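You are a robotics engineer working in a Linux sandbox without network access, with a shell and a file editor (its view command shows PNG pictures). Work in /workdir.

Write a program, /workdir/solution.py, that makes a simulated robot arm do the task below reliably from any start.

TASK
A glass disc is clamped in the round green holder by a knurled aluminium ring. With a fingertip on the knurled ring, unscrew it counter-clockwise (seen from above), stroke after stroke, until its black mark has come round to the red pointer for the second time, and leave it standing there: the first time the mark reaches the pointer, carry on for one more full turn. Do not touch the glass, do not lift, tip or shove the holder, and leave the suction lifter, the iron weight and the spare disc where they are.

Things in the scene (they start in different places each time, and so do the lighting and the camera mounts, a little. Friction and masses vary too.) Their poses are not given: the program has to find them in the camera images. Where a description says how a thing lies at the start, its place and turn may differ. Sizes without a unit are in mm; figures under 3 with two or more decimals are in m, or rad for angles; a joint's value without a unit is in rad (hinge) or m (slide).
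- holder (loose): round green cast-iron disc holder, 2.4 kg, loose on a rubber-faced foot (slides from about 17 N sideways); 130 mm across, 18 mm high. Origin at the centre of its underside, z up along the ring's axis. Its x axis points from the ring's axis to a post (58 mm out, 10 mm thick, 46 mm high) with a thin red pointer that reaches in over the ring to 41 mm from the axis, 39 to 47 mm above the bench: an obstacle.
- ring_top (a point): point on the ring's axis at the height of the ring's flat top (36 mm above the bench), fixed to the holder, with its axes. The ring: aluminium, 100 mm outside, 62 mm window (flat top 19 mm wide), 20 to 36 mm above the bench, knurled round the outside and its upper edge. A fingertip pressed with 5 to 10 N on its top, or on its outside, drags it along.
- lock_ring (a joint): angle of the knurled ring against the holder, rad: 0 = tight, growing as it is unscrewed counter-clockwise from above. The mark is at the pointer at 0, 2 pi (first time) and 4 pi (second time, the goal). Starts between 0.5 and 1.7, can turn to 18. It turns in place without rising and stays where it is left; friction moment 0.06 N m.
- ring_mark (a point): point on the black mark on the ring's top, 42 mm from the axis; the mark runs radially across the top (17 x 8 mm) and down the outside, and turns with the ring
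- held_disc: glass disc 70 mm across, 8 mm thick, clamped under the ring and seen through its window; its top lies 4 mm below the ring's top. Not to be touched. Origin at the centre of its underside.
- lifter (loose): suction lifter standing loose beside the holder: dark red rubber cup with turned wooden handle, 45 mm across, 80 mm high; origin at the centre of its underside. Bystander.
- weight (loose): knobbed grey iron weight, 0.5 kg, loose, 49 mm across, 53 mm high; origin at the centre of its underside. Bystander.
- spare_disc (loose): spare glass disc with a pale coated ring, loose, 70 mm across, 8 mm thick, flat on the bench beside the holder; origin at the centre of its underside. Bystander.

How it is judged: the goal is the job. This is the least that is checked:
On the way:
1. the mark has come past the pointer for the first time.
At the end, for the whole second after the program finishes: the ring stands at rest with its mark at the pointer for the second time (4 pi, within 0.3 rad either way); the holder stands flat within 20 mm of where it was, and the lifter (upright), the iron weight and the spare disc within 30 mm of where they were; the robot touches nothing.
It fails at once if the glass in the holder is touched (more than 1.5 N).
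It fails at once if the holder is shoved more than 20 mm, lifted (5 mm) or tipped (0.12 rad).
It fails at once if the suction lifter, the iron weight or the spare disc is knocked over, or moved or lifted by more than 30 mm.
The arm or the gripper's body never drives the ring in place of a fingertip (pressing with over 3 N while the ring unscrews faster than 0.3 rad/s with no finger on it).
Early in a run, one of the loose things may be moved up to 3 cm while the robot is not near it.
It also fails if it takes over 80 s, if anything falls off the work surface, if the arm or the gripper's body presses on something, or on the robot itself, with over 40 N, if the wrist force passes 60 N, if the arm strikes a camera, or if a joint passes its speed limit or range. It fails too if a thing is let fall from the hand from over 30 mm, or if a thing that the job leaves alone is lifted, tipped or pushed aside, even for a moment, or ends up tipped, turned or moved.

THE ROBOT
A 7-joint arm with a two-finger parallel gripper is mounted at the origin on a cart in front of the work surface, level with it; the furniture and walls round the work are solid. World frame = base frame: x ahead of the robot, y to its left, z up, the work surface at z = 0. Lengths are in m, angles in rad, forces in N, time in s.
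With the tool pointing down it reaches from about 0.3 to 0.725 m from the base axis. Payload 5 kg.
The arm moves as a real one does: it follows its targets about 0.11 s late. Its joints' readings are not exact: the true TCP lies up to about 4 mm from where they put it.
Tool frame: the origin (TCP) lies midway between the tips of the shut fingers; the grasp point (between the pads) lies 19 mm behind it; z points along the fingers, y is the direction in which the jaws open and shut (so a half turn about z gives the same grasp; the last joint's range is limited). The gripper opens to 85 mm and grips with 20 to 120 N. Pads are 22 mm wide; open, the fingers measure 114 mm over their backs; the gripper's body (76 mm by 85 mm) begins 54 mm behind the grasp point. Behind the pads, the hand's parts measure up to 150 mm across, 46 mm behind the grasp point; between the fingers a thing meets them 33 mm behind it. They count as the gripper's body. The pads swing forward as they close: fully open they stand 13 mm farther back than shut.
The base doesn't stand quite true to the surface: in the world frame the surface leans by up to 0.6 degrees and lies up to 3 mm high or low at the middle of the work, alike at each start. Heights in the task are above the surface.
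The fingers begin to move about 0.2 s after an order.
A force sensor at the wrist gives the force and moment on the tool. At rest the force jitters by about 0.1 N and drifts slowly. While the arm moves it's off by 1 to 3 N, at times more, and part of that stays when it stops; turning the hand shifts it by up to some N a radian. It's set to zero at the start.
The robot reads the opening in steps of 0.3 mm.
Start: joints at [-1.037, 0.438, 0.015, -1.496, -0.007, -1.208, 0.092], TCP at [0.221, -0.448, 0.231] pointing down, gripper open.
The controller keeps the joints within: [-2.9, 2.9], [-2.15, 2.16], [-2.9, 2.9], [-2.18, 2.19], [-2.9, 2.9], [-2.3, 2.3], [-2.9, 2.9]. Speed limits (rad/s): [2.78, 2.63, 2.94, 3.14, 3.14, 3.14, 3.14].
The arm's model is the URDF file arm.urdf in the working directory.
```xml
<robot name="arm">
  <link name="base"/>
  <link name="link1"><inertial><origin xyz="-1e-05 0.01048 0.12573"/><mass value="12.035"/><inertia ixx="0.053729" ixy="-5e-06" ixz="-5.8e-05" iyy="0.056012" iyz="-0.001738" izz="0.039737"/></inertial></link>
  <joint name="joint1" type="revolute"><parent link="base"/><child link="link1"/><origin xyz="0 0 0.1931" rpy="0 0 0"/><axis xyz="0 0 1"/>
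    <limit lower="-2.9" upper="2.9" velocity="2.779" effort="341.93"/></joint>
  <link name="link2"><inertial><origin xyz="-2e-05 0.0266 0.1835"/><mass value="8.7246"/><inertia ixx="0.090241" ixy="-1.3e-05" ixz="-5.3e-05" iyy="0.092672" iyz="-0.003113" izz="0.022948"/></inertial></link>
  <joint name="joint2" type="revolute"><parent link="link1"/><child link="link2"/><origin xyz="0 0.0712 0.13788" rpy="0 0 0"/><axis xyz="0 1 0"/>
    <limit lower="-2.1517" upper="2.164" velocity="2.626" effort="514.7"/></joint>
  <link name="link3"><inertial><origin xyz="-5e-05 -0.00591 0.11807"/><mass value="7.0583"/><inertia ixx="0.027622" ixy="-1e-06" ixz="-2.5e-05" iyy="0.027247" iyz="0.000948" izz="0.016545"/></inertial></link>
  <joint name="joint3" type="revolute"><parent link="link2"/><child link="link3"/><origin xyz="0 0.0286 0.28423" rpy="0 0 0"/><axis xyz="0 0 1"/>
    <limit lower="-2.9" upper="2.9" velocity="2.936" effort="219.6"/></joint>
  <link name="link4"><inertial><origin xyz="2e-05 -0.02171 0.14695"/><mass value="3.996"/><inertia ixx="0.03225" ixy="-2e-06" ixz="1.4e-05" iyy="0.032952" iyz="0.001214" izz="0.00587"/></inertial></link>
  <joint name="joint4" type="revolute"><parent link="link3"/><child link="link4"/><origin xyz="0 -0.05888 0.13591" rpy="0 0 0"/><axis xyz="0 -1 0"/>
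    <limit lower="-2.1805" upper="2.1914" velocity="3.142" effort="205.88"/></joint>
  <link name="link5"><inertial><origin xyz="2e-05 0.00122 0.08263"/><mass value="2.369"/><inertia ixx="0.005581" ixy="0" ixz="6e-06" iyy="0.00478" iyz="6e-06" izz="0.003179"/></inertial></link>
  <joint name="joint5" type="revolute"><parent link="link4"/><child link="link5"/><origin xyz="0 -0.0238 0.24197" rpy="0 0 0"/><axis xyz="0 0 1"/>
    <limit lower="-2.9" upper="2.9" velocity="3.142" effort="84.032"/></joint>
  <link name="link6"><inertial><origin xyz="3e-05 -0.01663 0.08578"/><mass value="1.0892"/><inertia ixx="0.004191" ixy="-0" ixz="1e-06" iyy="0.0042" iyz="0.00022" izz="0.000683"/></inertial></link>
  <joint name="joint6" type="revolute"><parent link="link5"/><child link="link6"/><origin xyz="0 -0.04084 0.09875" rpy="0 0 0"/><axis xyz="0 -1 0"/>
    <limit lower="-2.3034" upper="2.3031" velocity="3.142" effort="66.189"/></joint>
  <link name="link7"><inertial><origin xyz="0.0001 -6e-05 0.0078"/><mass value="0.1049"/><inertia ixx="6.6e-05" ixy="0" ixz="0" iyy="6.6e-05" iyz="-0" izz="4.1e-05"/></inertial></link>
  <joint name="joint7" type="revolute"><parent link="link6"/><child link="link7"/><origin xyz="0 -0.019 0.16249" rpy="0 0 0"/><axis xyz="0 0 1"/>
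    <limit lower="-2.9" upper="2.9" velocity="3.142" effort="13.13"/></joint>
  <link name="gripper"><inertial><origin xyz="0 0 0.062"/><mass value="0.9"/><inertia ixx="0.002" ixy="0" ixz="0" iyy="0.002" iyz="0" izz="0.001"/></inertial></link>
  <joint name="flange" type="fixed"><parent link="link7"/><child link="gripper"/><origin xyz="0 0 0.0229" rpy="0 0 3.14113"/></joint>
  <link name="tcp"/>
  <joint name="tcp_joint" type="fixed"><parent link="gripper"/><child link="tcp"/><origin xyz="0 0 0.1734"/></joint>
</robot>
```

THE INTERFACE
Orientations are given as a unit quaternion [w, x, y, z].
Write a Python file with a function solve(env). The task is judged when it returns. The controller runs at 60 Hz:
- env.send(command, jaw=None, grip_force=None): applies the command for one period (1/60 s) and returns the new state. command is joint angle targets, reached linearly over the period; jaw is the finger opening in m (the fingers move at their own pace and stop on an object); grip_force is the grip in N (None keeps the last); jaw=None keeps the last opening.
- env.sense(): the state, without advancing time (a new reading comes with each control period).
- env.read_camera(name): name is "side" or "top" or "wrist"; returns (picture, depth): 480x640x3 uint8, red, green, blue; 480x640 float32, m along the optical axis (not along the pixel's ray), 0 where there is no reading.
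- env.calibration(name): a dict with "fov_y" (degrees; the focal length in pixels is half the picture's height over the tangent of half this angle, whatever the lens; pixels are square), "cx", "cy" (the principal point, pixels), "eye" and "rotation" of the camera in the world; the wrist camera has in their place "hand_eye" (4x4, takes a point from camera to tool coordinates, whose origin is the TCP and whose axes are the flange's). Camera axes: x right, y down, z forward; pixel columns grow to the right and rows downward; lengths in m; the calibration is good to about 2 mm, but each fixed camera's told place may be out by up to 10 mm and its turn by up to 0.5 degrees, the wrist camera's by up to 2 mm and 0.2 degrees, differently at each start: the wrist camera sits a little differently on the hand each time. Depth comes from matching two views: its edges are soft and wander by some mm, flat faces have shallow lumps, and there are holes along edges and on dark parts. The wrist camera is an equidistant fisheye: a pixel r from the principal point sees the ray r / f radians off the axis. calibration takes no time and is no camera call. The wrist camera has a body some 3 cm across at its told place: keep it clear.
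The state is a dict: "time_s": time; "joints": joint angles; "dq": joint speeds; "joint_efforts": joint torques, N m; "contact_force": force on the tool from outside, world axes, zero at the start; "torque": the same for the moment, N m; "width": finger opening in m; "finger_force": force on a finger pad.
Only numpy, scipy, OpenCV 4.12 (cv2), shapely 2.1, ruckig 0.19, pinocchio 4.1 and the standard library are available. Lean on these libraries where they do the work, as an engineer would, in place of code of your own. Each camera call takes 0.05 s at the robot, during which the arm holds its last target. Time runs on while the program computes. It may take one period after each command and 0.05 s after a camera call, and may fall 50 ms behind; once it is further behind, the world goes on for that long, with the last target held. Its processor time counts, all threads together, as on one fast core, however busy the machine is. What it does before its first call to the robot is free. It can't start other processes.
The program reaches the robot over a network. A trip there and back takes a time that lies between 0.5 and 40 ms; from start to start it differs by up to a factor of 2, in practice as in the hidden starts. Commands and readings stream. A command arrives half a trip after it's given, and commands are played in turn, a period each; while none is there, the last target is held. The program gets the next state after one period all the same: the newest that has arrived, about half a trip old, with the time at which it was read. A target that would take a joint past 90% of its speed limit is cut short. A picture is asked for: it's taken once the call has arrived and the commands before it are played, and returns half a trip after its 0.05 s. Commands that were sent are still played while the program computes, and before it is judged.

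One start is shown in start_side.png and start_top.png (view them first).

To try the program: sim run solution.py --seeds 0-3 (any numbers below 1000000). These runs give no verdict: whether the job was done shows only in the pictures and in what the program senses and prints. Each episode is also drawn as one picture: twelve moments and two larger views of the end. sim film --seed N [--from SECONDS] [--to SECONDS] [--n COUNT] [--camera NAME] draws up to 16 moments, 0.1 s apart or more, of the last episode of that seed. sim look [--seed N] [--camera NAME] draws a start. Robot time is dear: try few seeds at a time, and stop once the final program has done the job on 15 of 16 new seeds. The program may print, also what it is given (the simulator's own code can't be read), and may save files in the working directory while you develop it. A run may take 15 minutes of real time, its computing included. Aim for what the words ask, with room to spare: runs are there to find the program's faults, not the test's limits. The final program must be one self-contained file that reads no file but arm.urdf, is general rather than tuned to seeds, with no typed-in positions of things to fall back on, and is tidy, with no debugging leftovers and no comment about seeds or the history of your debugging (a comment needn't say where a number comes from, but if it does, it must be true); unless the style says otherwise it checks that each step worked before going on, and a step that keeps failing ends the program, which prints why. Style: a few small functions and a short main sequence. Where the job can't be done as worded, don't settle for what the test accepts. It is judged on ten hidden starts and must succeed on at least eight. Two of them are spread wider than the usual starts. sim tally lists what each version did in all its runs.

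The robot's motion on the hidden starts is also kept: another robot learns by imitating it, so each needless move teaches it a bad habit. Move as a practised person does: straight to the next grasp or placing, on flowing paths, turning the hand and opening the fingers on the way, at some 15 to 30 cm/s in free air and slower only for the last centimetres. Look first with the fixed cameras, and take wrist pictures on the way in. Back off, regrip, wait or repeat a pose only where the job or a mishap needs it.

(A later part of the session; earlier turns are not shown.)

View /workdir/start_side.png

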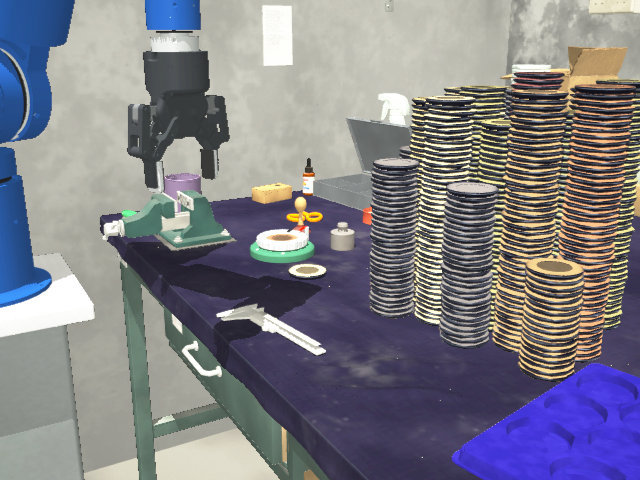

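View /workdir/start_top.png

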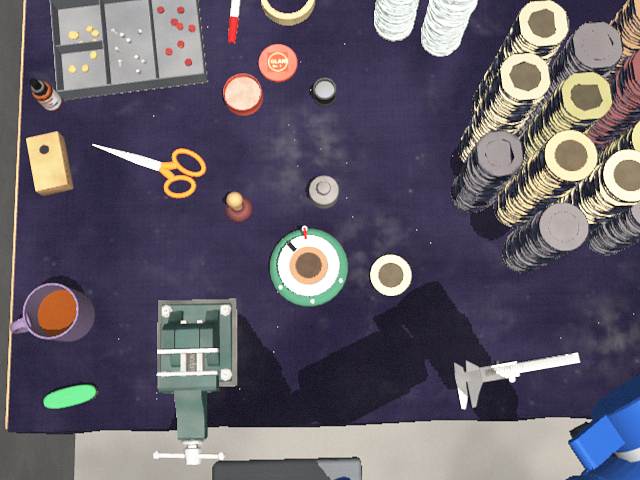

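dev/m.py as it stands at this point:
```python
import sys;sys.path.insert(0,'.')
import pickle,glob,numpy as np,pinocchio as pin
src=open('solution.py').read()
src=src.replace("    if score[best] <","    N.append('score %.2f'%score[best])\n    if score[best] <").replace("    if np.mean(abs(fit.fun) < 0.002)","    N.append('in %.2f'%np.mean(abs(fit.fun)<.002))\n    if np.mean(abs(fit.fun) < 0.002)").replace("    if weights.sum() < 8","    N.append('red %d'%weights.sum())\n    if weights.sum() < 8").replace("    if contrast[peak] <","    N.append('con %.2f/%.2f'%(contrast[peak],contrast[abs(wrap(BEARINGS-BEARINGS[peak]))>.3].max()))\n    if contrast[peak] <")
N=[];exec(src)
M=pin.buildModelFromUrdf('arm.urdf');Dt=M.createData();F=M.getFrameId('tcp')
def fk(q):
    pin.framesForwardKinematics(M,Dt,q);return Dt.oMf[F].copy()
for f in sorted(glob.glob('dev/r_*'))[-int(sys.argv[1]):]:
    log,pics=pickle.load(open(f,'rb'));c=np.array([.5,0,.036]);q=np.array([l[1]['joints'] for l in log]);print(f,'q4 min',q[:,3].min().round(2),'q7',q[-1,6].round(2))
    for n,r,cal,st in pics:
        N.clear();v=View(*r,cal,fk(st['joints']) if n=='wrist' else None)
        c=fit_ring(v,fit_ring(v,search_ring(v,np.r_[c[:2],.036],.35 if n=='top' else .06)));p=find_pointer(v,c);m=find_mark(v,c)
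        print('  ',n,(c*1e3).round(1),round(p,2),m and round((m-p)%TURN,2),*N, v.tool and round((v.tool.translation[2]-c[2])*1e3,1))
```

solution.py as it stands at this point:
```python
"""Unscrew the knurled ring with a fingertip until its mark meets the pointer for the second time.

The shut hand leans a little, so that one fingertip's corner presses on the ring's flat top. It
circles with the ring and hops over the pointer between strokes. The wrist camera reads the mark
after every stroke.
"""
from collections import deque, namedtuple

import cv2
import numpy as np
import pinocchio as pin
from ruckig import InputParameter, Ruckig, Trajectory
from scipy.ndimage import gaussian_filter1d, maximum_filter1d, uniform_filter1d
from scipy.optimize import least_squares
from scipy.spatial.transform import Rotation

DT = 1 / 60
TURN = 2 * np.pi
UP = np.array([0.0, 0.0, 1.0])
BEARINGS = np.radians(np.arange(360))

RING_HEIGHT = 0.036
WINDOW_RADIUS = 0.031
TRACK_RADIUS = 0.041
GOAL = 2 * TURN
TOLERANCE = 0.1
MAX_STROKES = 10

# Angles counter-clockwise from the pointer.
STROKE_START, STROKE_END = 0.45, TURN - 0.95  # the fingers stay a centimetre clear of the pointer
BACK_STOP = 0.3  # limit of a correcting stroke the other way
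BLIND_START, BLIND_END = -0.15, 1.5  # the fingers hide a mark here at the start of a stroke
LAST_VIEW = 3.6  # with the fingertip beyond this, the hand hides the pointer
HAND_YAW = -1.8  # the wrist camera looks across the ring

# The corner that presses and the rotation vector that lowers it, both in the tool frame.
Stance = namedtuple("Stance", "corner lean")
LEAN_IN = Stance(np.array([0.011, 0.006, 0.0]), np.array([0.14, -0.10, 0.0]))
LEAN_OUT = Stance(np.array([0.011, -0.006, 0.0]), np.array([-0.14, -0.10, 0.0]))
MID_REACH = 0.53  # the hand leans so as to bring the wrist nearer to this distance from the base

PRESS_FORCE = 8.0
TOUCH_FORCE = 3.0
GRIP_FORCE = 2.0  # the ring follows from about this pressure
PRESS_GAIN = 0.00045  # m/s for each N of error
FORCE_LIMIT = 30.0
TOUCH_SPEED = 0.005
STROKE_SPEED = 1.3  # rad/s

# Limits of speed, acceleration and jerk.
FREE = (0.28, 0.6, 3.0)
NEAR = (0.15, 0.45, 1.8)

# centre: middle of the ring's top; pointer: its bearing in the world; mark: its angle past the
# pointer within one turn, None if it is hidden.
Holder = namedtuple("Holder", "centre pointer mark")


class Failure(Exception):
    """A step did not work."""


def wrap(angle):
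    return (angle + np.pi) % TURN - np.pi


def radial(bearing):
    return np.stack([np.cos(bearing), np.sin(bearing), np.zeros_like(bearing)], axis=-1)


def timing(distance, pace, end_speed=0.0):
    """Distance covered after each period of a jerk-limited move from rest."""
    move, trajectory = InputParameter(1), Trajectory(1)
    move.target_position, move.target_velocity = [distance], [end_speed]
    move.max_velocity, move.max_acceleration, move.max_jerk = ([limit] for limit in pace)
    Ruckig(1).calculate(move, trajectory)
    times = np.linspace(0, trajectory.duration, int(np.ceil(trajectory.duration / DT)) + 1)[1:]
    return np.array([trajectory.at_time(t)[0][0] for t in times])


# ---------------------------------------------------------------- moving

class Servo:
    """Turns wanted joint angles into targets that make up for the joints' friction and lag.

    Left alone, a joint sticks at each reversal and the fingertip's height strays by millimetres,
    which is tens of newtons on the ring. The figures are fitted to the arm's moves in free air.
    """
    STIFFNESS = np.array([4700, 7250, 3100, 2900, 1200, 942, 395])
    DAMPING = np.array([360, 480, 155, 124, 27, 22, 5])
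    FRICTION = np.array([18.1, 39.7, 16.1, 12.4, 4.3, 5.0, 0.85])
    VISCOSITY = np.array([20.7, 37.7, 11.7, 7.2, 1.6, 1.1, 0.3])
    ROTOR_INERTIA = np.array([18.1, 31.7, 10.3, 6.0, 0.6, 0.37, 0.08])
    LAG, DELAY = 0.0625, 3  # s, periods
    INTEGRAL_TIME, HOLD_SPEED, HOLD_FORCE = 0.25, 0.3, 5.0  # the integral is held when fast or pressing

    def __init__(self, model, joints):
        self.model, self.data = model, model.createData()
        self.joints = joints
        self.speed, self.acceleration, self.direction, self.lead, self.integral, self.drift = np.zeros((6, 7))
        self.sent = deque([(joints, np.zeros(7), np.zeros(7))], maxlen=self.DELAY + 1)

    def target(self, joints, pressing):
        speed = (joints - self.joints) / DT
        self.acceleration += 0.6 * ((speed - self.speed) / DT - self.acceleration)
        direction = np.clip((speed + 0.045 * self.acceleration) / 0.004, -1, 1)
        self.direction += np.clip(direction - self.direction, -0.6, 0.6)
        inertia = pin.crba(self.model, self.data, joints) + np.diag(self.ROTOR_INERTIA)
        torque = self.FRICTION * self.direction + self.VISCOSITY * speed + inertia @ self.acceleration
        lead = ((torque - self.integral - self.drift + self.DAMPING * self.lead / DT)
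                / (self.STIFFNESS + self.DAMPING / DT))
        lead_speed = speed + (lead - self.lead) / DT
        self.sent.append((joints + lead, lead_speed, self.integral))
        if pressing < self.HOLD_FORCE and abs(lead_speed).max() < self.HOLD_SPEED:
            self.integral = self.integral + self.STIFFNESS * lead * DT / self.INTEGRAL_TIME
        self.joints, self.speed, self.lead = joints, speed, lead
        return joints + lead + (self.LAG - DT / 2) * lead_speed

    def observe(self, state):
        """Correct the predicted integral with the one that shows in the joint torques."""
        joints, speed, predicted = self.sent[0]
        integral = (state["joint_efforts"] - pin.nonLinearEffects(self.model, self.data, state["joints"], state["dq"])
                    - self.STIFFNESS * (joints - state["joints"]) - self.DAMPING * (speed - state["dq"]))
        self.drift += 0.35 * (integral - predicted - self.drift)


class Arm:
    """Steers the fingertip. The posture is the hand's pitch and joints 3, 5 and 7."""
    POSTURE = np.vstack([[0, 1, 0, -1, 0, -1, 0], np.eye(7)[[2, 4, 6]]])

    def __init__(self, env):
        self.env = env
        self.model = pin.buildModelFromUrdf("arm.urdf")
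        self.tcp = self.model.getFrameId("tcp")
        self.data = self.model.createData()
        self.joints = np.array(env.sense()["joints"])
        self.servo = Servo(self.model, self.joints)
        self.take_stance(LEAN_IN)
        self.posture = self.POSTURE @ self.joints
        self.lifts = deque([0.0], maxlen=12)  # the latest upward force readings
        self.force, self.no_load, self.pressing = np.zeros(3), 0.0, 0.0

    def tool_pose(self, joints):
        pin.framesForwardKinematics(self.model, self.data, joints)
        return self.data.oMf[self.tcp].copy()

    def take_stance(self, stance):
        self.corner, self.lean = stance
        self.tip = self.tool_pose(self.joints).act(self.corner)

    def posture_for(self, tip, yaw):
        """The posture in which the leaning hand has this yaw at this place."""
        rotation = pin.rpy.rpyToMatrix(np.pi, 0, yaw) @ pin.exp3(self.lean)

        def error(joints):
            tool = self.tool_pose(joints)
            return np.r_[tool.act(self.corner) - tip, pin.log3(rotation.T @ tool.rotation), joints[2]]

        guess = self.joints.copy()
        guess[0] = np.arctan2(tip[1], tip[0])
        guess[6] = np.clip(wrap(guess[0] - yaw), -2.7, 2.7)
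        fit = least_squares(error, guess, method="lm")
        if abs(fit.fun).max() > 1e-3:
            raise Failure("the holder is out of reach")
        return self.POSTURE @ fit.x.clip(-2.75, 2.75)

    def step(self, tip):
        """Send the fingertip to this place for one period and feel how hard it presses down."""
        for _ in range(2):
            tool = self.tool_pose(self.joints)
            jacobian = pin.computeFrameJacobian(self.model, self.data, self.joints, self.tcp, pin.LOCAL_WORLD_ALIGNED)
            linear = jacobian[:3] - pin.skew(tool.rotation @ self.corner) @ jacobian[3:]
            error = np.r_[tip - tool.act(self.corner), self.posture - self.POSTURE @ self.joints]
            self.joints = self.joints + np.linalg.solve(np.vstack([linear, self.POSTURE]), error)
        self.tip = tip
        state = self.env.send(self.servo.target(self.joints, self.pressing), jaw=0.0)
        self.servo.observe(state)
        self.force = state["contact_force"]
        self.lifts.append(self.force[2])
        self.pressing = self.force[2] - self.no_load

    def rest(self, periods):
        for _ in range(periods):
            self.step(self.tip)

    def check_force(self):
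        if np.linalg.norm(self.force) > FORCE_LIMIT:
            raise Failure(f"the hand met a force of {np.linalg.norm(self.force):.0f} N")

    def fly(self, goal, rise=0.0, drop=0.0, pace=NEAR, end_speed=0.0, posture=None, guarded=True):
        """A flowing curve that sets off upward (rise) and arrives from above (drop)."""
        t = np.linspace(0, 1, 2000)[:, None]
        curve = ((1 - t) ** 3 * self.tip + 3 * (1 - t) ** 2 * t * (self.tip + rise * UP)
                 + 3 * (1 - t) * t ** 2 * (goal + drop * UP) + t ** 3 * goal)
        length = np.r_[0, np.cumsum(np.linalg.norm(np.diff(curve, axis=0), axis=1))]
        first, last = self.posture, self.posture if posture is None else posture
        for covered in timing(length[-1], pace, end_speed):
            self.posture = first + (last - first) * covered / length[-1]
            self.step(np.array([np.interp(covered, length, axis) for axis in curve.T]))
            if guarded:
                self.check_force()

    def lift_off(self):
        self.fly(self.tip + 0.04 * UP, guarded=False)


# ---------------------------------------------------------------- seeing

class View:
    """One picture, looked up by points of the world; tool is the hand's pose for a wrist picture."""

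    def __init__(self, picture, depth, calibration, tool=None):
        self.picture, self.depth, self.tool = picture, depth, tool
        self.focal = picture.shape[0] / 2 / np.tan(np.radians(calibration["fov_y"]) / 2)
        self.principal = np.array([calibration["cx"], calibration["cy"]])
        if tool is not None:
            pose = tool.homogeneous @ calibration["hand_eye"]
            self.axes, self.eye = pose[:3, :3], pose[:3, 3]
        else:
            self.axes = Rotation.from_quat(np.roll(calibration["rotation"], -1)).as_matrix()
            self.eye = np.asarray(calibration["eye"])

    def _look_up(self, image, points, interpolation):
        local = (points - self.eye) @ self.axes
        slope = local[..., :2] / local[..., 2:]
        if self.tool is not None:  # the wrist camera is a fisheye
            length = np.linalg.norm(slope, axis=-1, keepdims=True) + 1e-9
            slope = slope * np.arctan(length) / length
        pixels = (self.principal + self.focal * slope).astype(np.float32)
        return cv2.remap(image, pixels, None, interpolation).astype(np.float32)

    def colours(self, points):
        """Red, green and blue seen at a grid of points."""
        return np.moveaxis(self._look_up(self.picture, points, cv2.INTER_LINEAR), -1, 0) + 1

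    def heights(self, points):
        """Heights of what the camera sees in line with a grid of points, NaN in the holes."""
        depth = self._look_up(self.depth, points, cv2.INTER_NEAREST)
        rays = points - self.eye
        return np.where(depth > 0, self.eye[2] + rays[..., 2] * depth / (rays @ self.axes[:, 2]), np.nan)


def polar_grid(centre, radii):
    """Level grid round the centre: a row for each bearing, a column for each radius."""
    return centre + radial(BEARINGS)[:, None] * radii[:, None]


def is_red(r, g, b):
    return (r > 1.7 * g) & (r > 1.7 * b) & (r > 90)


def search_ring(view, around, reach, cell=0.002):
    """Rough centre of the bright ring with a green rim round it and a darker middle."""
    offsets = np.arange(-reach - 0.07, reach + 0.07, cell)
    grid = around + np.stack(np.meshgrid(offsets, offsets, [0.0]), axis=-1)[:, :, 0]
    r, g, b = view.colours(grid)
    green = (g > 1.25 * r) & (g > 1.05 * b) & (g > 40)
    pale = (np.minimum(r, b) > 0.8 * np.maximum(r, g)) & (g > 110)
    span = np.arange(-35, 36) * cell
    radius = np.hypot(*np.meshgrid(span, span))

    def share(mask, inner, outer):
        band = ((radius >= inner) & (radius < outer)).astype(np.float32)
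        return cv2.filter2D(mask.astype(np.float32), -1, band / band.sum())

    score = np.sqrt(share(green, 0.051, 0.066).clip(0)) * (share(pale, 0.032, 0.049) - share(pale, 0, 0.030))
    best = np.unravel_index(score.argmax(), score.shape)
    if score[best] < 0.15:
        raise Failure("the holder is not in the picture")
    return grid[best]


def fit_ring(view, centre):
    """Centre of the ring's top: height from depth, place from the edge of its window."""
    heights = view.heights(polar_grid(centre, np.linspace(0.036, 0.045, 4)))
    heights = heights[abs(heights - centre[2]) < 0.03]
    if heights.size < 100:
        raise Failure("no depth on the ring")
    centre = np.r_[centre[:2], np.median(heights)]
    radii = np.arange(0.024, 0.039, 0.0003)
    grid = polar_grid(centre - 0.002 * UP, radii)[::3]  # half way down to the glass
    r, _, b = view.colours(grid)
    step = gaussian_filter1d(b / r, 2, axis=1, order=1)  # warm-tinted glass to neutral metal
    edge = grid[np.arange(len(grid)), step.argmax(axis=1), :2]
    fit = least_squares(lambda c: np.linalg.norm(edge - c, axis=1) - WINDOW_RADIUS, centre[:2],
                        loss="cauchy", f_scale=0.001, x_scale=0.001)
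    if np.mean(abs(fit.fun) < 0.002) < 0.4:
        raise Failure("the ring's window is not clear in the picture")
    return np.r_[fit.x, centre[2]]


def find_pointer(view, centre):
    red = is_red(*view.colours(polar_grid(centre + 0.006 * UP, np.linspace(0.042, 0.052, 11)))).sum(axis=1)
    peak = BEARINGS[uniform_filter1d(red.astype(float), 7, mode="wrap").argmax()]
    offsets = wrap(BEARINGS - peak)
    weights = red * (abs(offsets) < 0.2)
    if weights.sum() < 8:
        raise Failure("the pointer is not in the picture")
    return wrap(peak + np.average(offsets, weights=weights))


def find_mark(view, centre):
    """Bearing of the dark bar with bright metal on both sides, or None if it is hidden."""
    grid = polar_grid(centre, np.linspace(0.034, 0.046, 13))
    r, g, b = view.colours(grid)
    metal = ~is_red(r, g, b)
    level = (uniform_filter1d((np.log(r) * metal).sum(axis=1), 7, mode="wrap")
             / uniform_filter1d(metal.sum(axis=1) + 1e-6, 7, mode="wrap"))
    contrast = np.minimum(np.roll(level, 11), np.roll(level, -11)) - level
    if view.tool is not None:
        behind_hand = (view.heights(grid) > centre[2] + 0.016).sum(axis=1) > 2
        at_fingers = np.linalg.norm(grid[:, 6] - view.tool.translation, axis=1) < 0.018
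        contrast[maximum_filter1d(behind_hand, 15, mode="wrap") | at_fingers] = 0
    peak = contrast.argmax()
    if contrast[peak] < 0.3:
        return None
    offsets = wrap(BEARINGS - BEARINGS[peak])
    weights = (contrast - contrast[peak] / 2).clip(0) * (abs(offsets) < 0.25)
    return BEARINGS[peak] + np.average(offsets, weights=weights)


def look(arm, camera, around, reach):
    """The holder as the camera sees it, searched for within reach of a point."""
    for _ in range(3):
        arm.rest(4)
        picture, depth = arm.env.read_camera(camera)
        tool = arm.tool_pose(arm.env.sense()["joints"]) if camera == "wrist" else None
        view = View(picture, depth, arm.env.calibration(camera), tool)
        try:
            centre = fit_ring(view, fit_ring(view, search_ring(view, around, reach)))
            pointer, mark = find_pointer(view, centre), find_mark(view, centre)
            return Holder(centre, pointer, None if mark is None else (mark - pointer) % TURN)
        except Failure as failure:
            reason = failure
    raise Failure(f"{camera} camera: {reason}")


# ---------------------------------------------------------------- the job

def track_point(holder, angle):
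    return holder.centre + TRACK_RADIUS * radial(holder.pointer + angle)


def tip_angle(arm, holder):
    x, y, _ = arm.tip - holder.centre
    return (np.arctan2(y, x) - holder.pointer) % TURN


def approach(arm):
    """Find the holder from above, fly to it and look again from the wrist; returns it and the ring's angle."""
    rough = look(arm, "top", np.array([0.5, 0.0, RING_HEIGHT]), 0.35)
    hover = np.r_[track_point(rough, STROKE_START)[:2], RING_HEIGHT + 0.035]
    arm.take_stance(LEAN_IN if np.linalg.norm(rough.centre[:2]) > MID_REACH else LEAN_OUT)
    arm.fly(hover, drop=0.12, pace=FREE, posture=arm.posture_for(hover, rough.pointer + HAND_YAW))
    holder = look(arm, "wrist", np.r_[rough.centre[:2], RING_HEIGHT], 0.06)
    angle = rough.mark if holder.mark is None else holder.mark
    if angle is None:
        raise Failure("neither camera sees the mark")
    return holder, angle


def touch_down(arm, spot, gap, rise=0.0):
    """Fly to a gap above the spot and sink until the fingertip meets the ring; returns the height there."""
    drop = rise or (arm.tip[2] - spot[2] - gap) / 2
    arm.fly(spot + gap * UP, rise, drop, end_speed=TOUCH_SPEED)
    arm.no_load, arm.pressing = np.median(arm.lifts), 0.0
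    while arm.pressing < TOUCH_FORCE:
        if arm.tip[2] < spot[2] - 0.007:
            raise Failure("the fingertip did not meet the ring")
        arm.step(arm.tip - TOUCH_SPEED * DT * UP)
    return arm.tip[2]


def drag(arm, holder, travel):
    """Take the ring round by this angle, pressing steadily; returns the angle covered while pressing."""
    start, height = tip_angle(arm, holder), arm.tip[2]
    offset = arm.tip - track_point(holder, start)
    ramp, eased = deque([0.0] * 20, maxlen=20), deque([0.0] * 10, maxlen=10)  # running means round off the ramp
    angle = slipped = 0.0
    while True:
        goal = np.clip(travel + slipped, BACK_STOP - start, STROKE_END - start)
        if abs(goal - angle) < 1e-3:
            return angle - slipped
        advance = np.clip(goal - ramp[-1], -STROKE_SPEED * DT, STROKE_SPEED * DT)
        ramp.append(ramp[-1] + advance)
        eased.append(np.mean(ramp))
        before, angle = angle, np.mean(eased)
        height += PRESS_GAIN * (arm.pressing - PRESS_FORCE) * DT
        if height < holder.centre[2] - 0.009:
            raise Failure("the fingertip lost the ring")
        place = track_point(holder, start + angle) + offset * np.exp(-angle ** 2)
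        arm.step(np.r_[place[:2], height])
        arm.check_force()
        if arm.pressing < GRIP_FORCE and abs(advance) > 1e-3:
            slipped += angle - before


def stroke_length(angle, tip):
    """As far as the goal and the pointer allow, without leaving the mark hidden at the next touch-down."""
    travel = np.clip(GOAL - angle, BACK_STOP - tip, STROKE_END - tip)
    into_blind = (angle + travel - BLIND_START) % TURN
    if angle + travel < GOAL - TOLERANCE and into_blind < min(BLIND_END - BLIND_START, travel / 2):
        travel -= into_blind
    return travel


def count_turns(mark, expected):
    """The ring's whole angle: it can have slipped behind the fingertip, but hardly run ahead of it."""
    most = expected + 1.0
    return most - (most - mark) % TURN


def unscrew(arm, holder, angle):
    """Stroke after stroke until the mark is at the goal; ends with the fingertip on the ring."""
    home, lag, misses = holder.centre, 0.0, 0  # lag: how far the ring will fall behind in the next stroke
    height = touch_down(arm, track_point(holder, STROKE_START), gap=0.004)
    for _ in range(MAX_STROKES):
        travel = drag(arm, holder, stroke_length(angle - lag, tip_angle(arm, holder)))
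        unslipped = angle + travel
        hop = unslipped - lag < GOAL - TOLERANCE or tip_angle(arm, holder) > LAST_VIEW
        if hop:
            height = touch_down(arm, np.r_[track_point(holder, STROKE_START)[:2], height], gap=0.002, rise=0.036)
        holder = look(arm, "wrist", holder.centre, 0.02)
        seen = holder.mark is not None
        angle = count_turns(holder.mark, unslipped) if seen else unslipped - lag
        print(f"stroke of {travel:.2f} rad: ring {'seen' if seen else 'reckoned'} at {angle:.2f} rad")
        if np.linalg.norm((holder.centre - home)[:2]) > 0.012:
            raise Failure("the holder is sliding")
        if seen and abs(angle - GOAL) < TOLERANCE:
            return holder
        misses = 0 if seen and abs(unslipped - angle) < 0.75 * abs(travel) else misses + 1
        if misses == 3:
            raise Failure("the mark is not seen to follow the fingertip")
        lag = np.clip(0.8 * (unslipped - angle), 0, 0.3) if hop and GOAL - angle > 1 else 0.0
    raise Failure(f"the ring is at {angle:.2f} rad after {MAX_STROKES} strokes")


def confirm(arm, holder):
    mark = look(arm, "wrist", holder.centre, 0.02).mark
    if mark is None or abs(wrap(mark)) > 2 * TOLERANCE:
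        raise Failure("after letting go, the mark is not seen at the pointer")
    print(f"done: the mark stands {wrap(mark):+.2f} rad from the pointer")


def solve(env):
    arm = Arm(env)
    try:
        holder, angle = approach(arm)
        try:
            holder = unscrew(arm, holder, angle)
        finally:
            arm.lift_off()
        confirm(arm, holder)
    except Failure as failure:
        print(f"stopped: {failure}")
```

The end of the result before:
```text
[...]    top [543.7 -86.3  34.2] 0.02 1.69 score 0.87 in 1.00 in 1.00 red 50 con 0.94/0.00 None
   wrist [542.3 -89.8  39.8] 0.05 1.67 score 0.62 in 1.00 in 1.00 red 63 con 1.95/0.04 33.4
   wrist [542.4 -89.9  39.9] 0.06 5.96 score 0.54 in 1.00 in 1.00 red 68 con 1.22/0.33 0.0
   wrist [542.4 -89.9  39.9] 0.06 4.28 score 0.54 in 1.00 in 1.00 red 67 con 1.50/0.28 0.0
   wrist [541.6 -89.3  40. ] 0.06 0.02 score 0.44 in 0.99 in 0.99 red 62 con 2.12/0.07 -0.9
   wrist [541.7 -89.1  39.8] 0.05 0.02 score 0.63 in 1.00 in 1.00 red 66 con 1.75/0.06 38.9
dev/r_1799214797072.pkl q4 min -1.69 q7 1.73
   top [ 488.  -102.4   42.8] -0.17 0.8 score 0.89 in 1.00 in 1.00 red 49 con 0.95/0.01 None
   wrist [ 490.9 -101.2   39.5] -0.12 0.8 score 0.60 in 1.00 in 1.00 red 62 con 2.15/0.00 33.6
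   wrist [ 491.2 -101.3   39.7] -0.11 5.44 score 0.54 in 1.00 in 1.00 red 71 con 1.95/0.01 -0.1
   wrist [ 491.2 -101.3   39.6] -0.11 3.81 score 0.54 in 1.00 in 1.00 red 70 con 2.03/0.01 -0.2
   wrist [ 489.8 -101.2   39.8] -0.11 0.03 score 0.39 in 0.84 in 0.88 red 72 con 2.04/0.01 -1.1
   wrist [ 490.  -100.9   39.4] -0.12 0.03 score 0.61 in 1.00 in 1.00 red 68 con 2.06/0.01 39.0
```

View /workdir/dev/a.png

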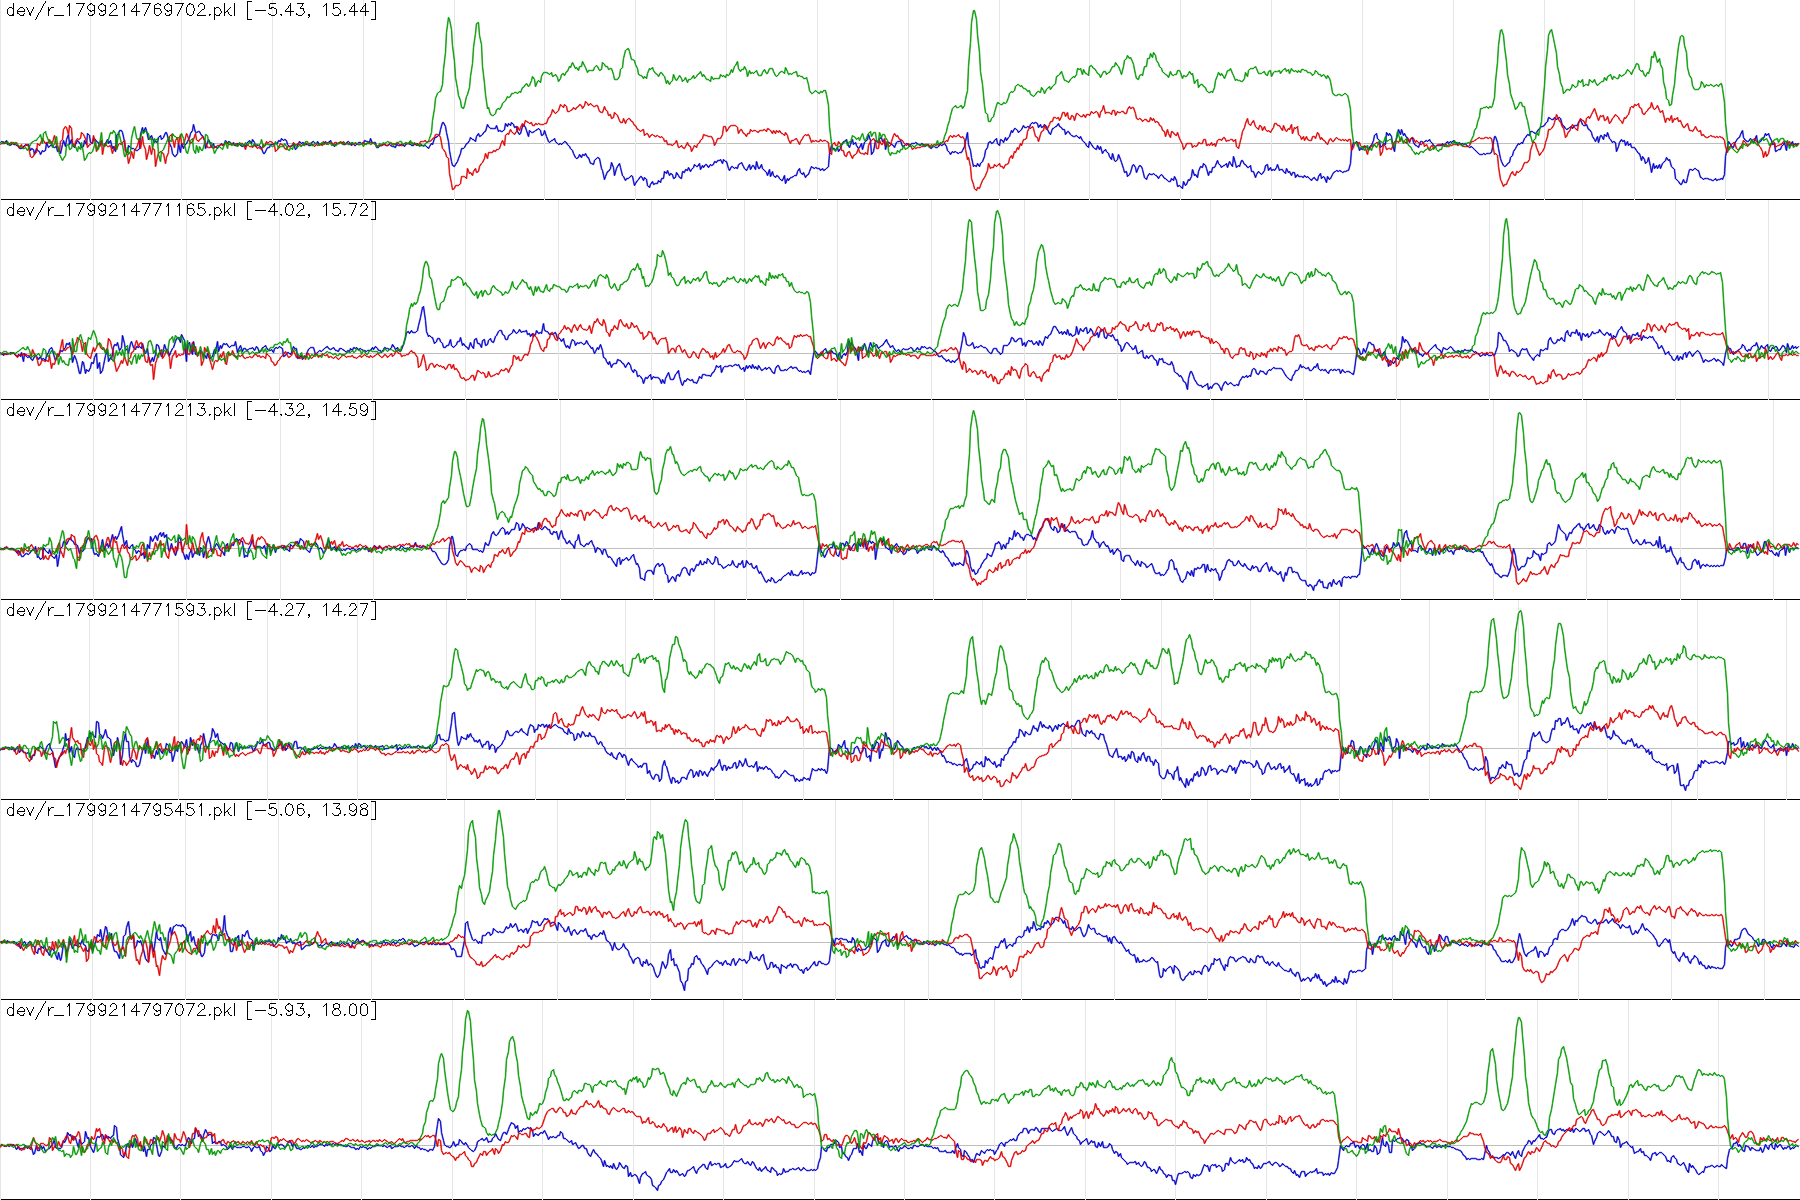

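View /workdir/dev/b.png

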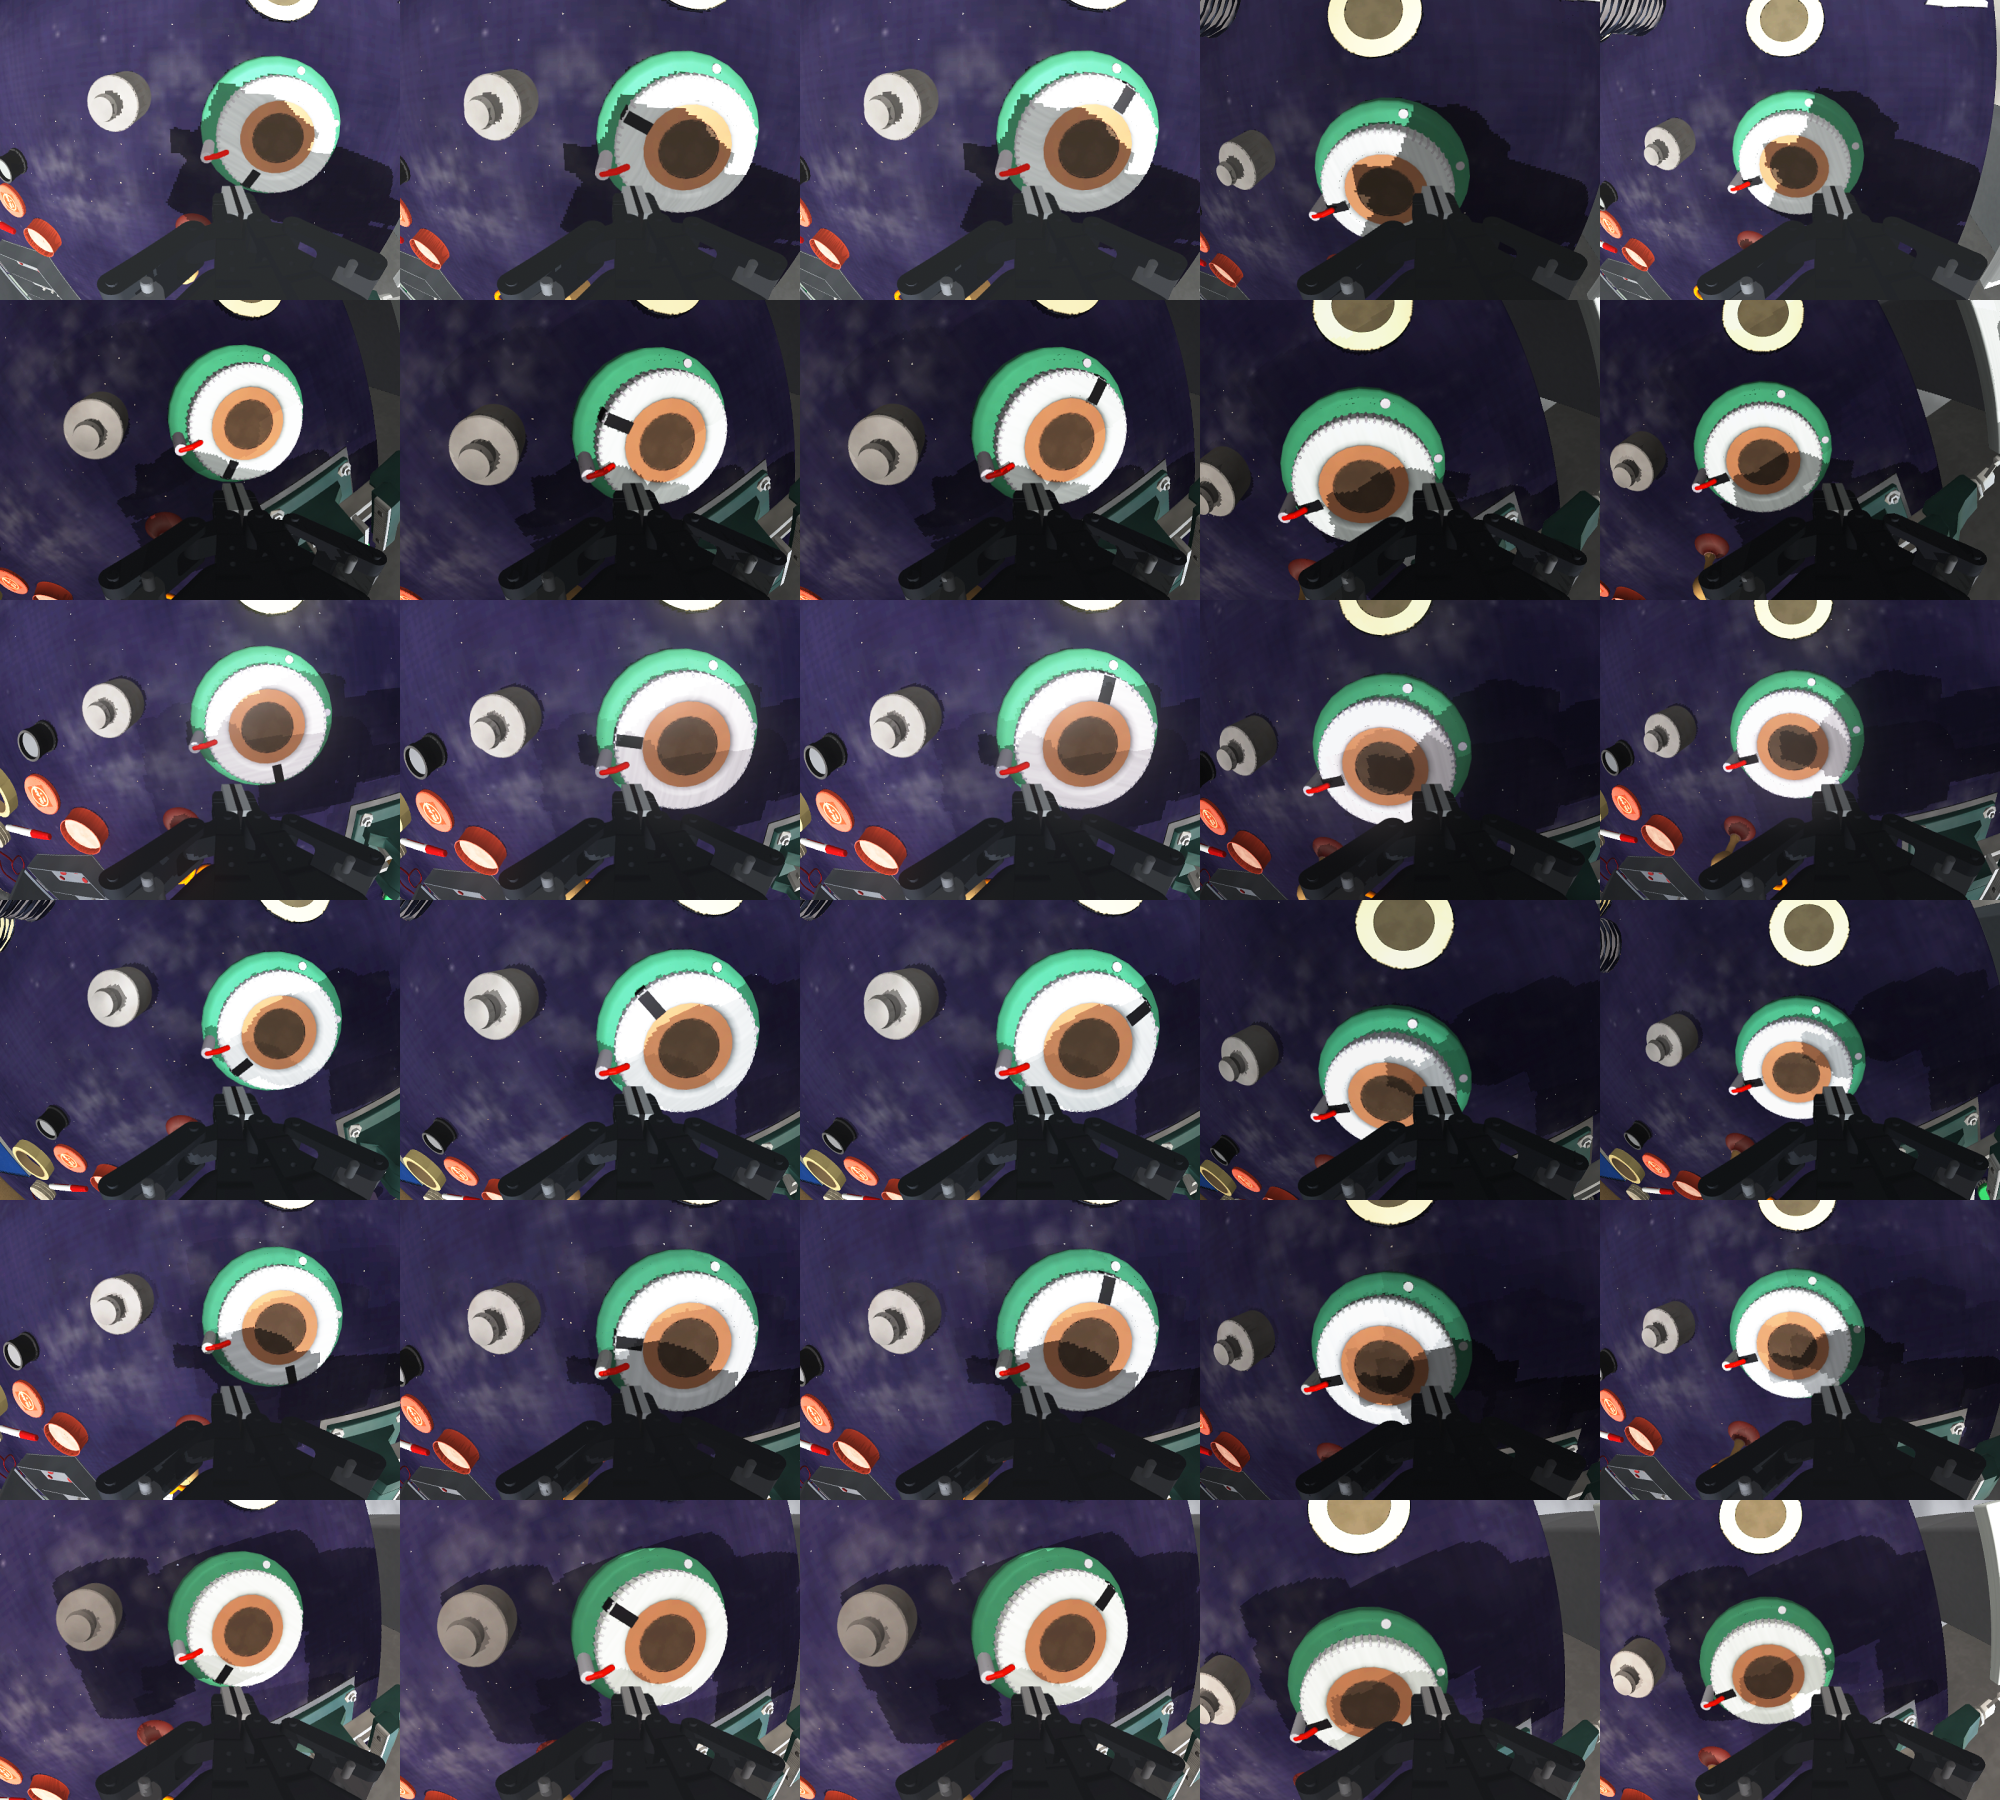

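```bash
cd /workdir; python3 - <<'E'
s=open('solution.py').read()
s=s.replace("view.tool.translation, axis=1) < 0.018","view.tool.translation, axis=1) < 0.022")
s=s.replace("spot[2] - 0.007","spot[2] - 0.009")
s=s.replace("""    start, height = tip_angle(arm, holder), arm.tip[2]
""","""    start, height, floor = tip_angle(arm, holder), arm.tip[2], arm.tip[2] - 0.005
""").replace("if height < holder.centre[2] - 0.009:","if height < floor:")
s=s.replace('''# pointer within one turn, None if it is hidden.
Holder = namedtuple("Holder", "centre pointer mark")''','''# pointer within one turn, None if it is hidden; view: the picture these come from.
Holder = namedtuple("Holder", "centre pointer mark view")''').replace("(mark - pointer) % TURN)","(mark - pointer) % TURN, view)")
s=s.replace('''np.nan)
''','''np.nan)

    def cloud(self):
        """The points that a fixed camera sees, from every second row and column."""
        rows, columns = 2 * np.array(np.nonzero(self.depth[::2, ::2]))
        rays = np.c_[(np.c_[columns, rows] - self.principal) / self.focal, np.ones(len(rows))]
        return self.eye + (rays * self.depth[rows, columns, None]) @ self.axes.T
''')
s=s.replace("from scipy.spatial.t","from scipy.spatial import KDTree\nfrom scipy.spatial.t")
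s=s.replace("def approach(arm):",'''def free_arc(arm, holder, cloud):
    """Where strokes end: short of the pointer, or sooner if the wrist camera would come near something tall."""
    angles = np.linspace(STROKE_START, STROKE_END, 50)
    camera = track_point(holder, angles) + holder.view.eye - arm.tip
    tall = cloud[(cloud[:, 2] > camera[0, 2] - 0.04) & (cloud[:, 2] < 0.45), :2]
    gaps = KDTree(tall).query(camera[:, :2], k=[8])[0][:, 0]  # the eighth nearest, to pass over stray points
    end = angles[gaps < CAMERA_ROOM].min(initial=STROKE_END)
    if end < STROKE_START + 1.5:
        raise Failure("there is no room for the wrist camera beside the holder")
    return end


def approach(arm):''')
s=s.replace('''look again from the wrist; returns it and the ring's angle."""''','''look again from the wrist.

    Returns the holder, the ring's angle and the angle at which strokes end.
    """''').replace("    return holder, angle\n","    return holder, angle, free_arc(arm, holder, rough.view.cloud())\n")
s=s.replace("TOUCH_SPEED = 0.005\n","TOUCH_SPEED = 0.005\n").replace("the wrist camera looks across the ring\n","the wrist camera looks across the ring\nCAMERA_ROOM = 0.045  # from the wrist camera's middle to anything as tall\n")
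s=s.replace("def drag(arm, holder, travel):","def drag(arm, holder, travel, end):").replace("STROKE_END - start","end - start").replace("def stroke_length(angle, tip):","def stroke_length(angle, tip, end):").replace("STROKE_END - tip","end - tip").replace("As far as the goal and the pointer allow","As far as the goal and the free arc allow")
s=s.replace("def unscrew(arm, holder, angle):","def unscrew(arm, holder, angle, end):").replace("tip_angle(arm, holder)))\n","tip_angle(arm, holder), end), end)\n").replace("holder, angle = approach","holder, angle, end = approach").replace("unscrew(arm, holder, angle)\n","unscrew(arm, holder, angle, end)\n")
open('solution.py','w').write(s)
E
python3 dev/m.py 9 | grep -o "con [0-9./]*" | cut -d/ -f2 | sort | tail -4;python3 dev/m.py 9 | grep -o "con [0-9./]*" | sort | head -3; time sim look --seed 100 --camera top
```

```text
0.06
0.07
0.07
0.08
con 0.72/0.02
con 0.74/0.03
con 0.78/0.01
picture: /workdir/pics/look_1.png

real	0m2.950s
user	0m0.021s
sys	0m0.009s
```

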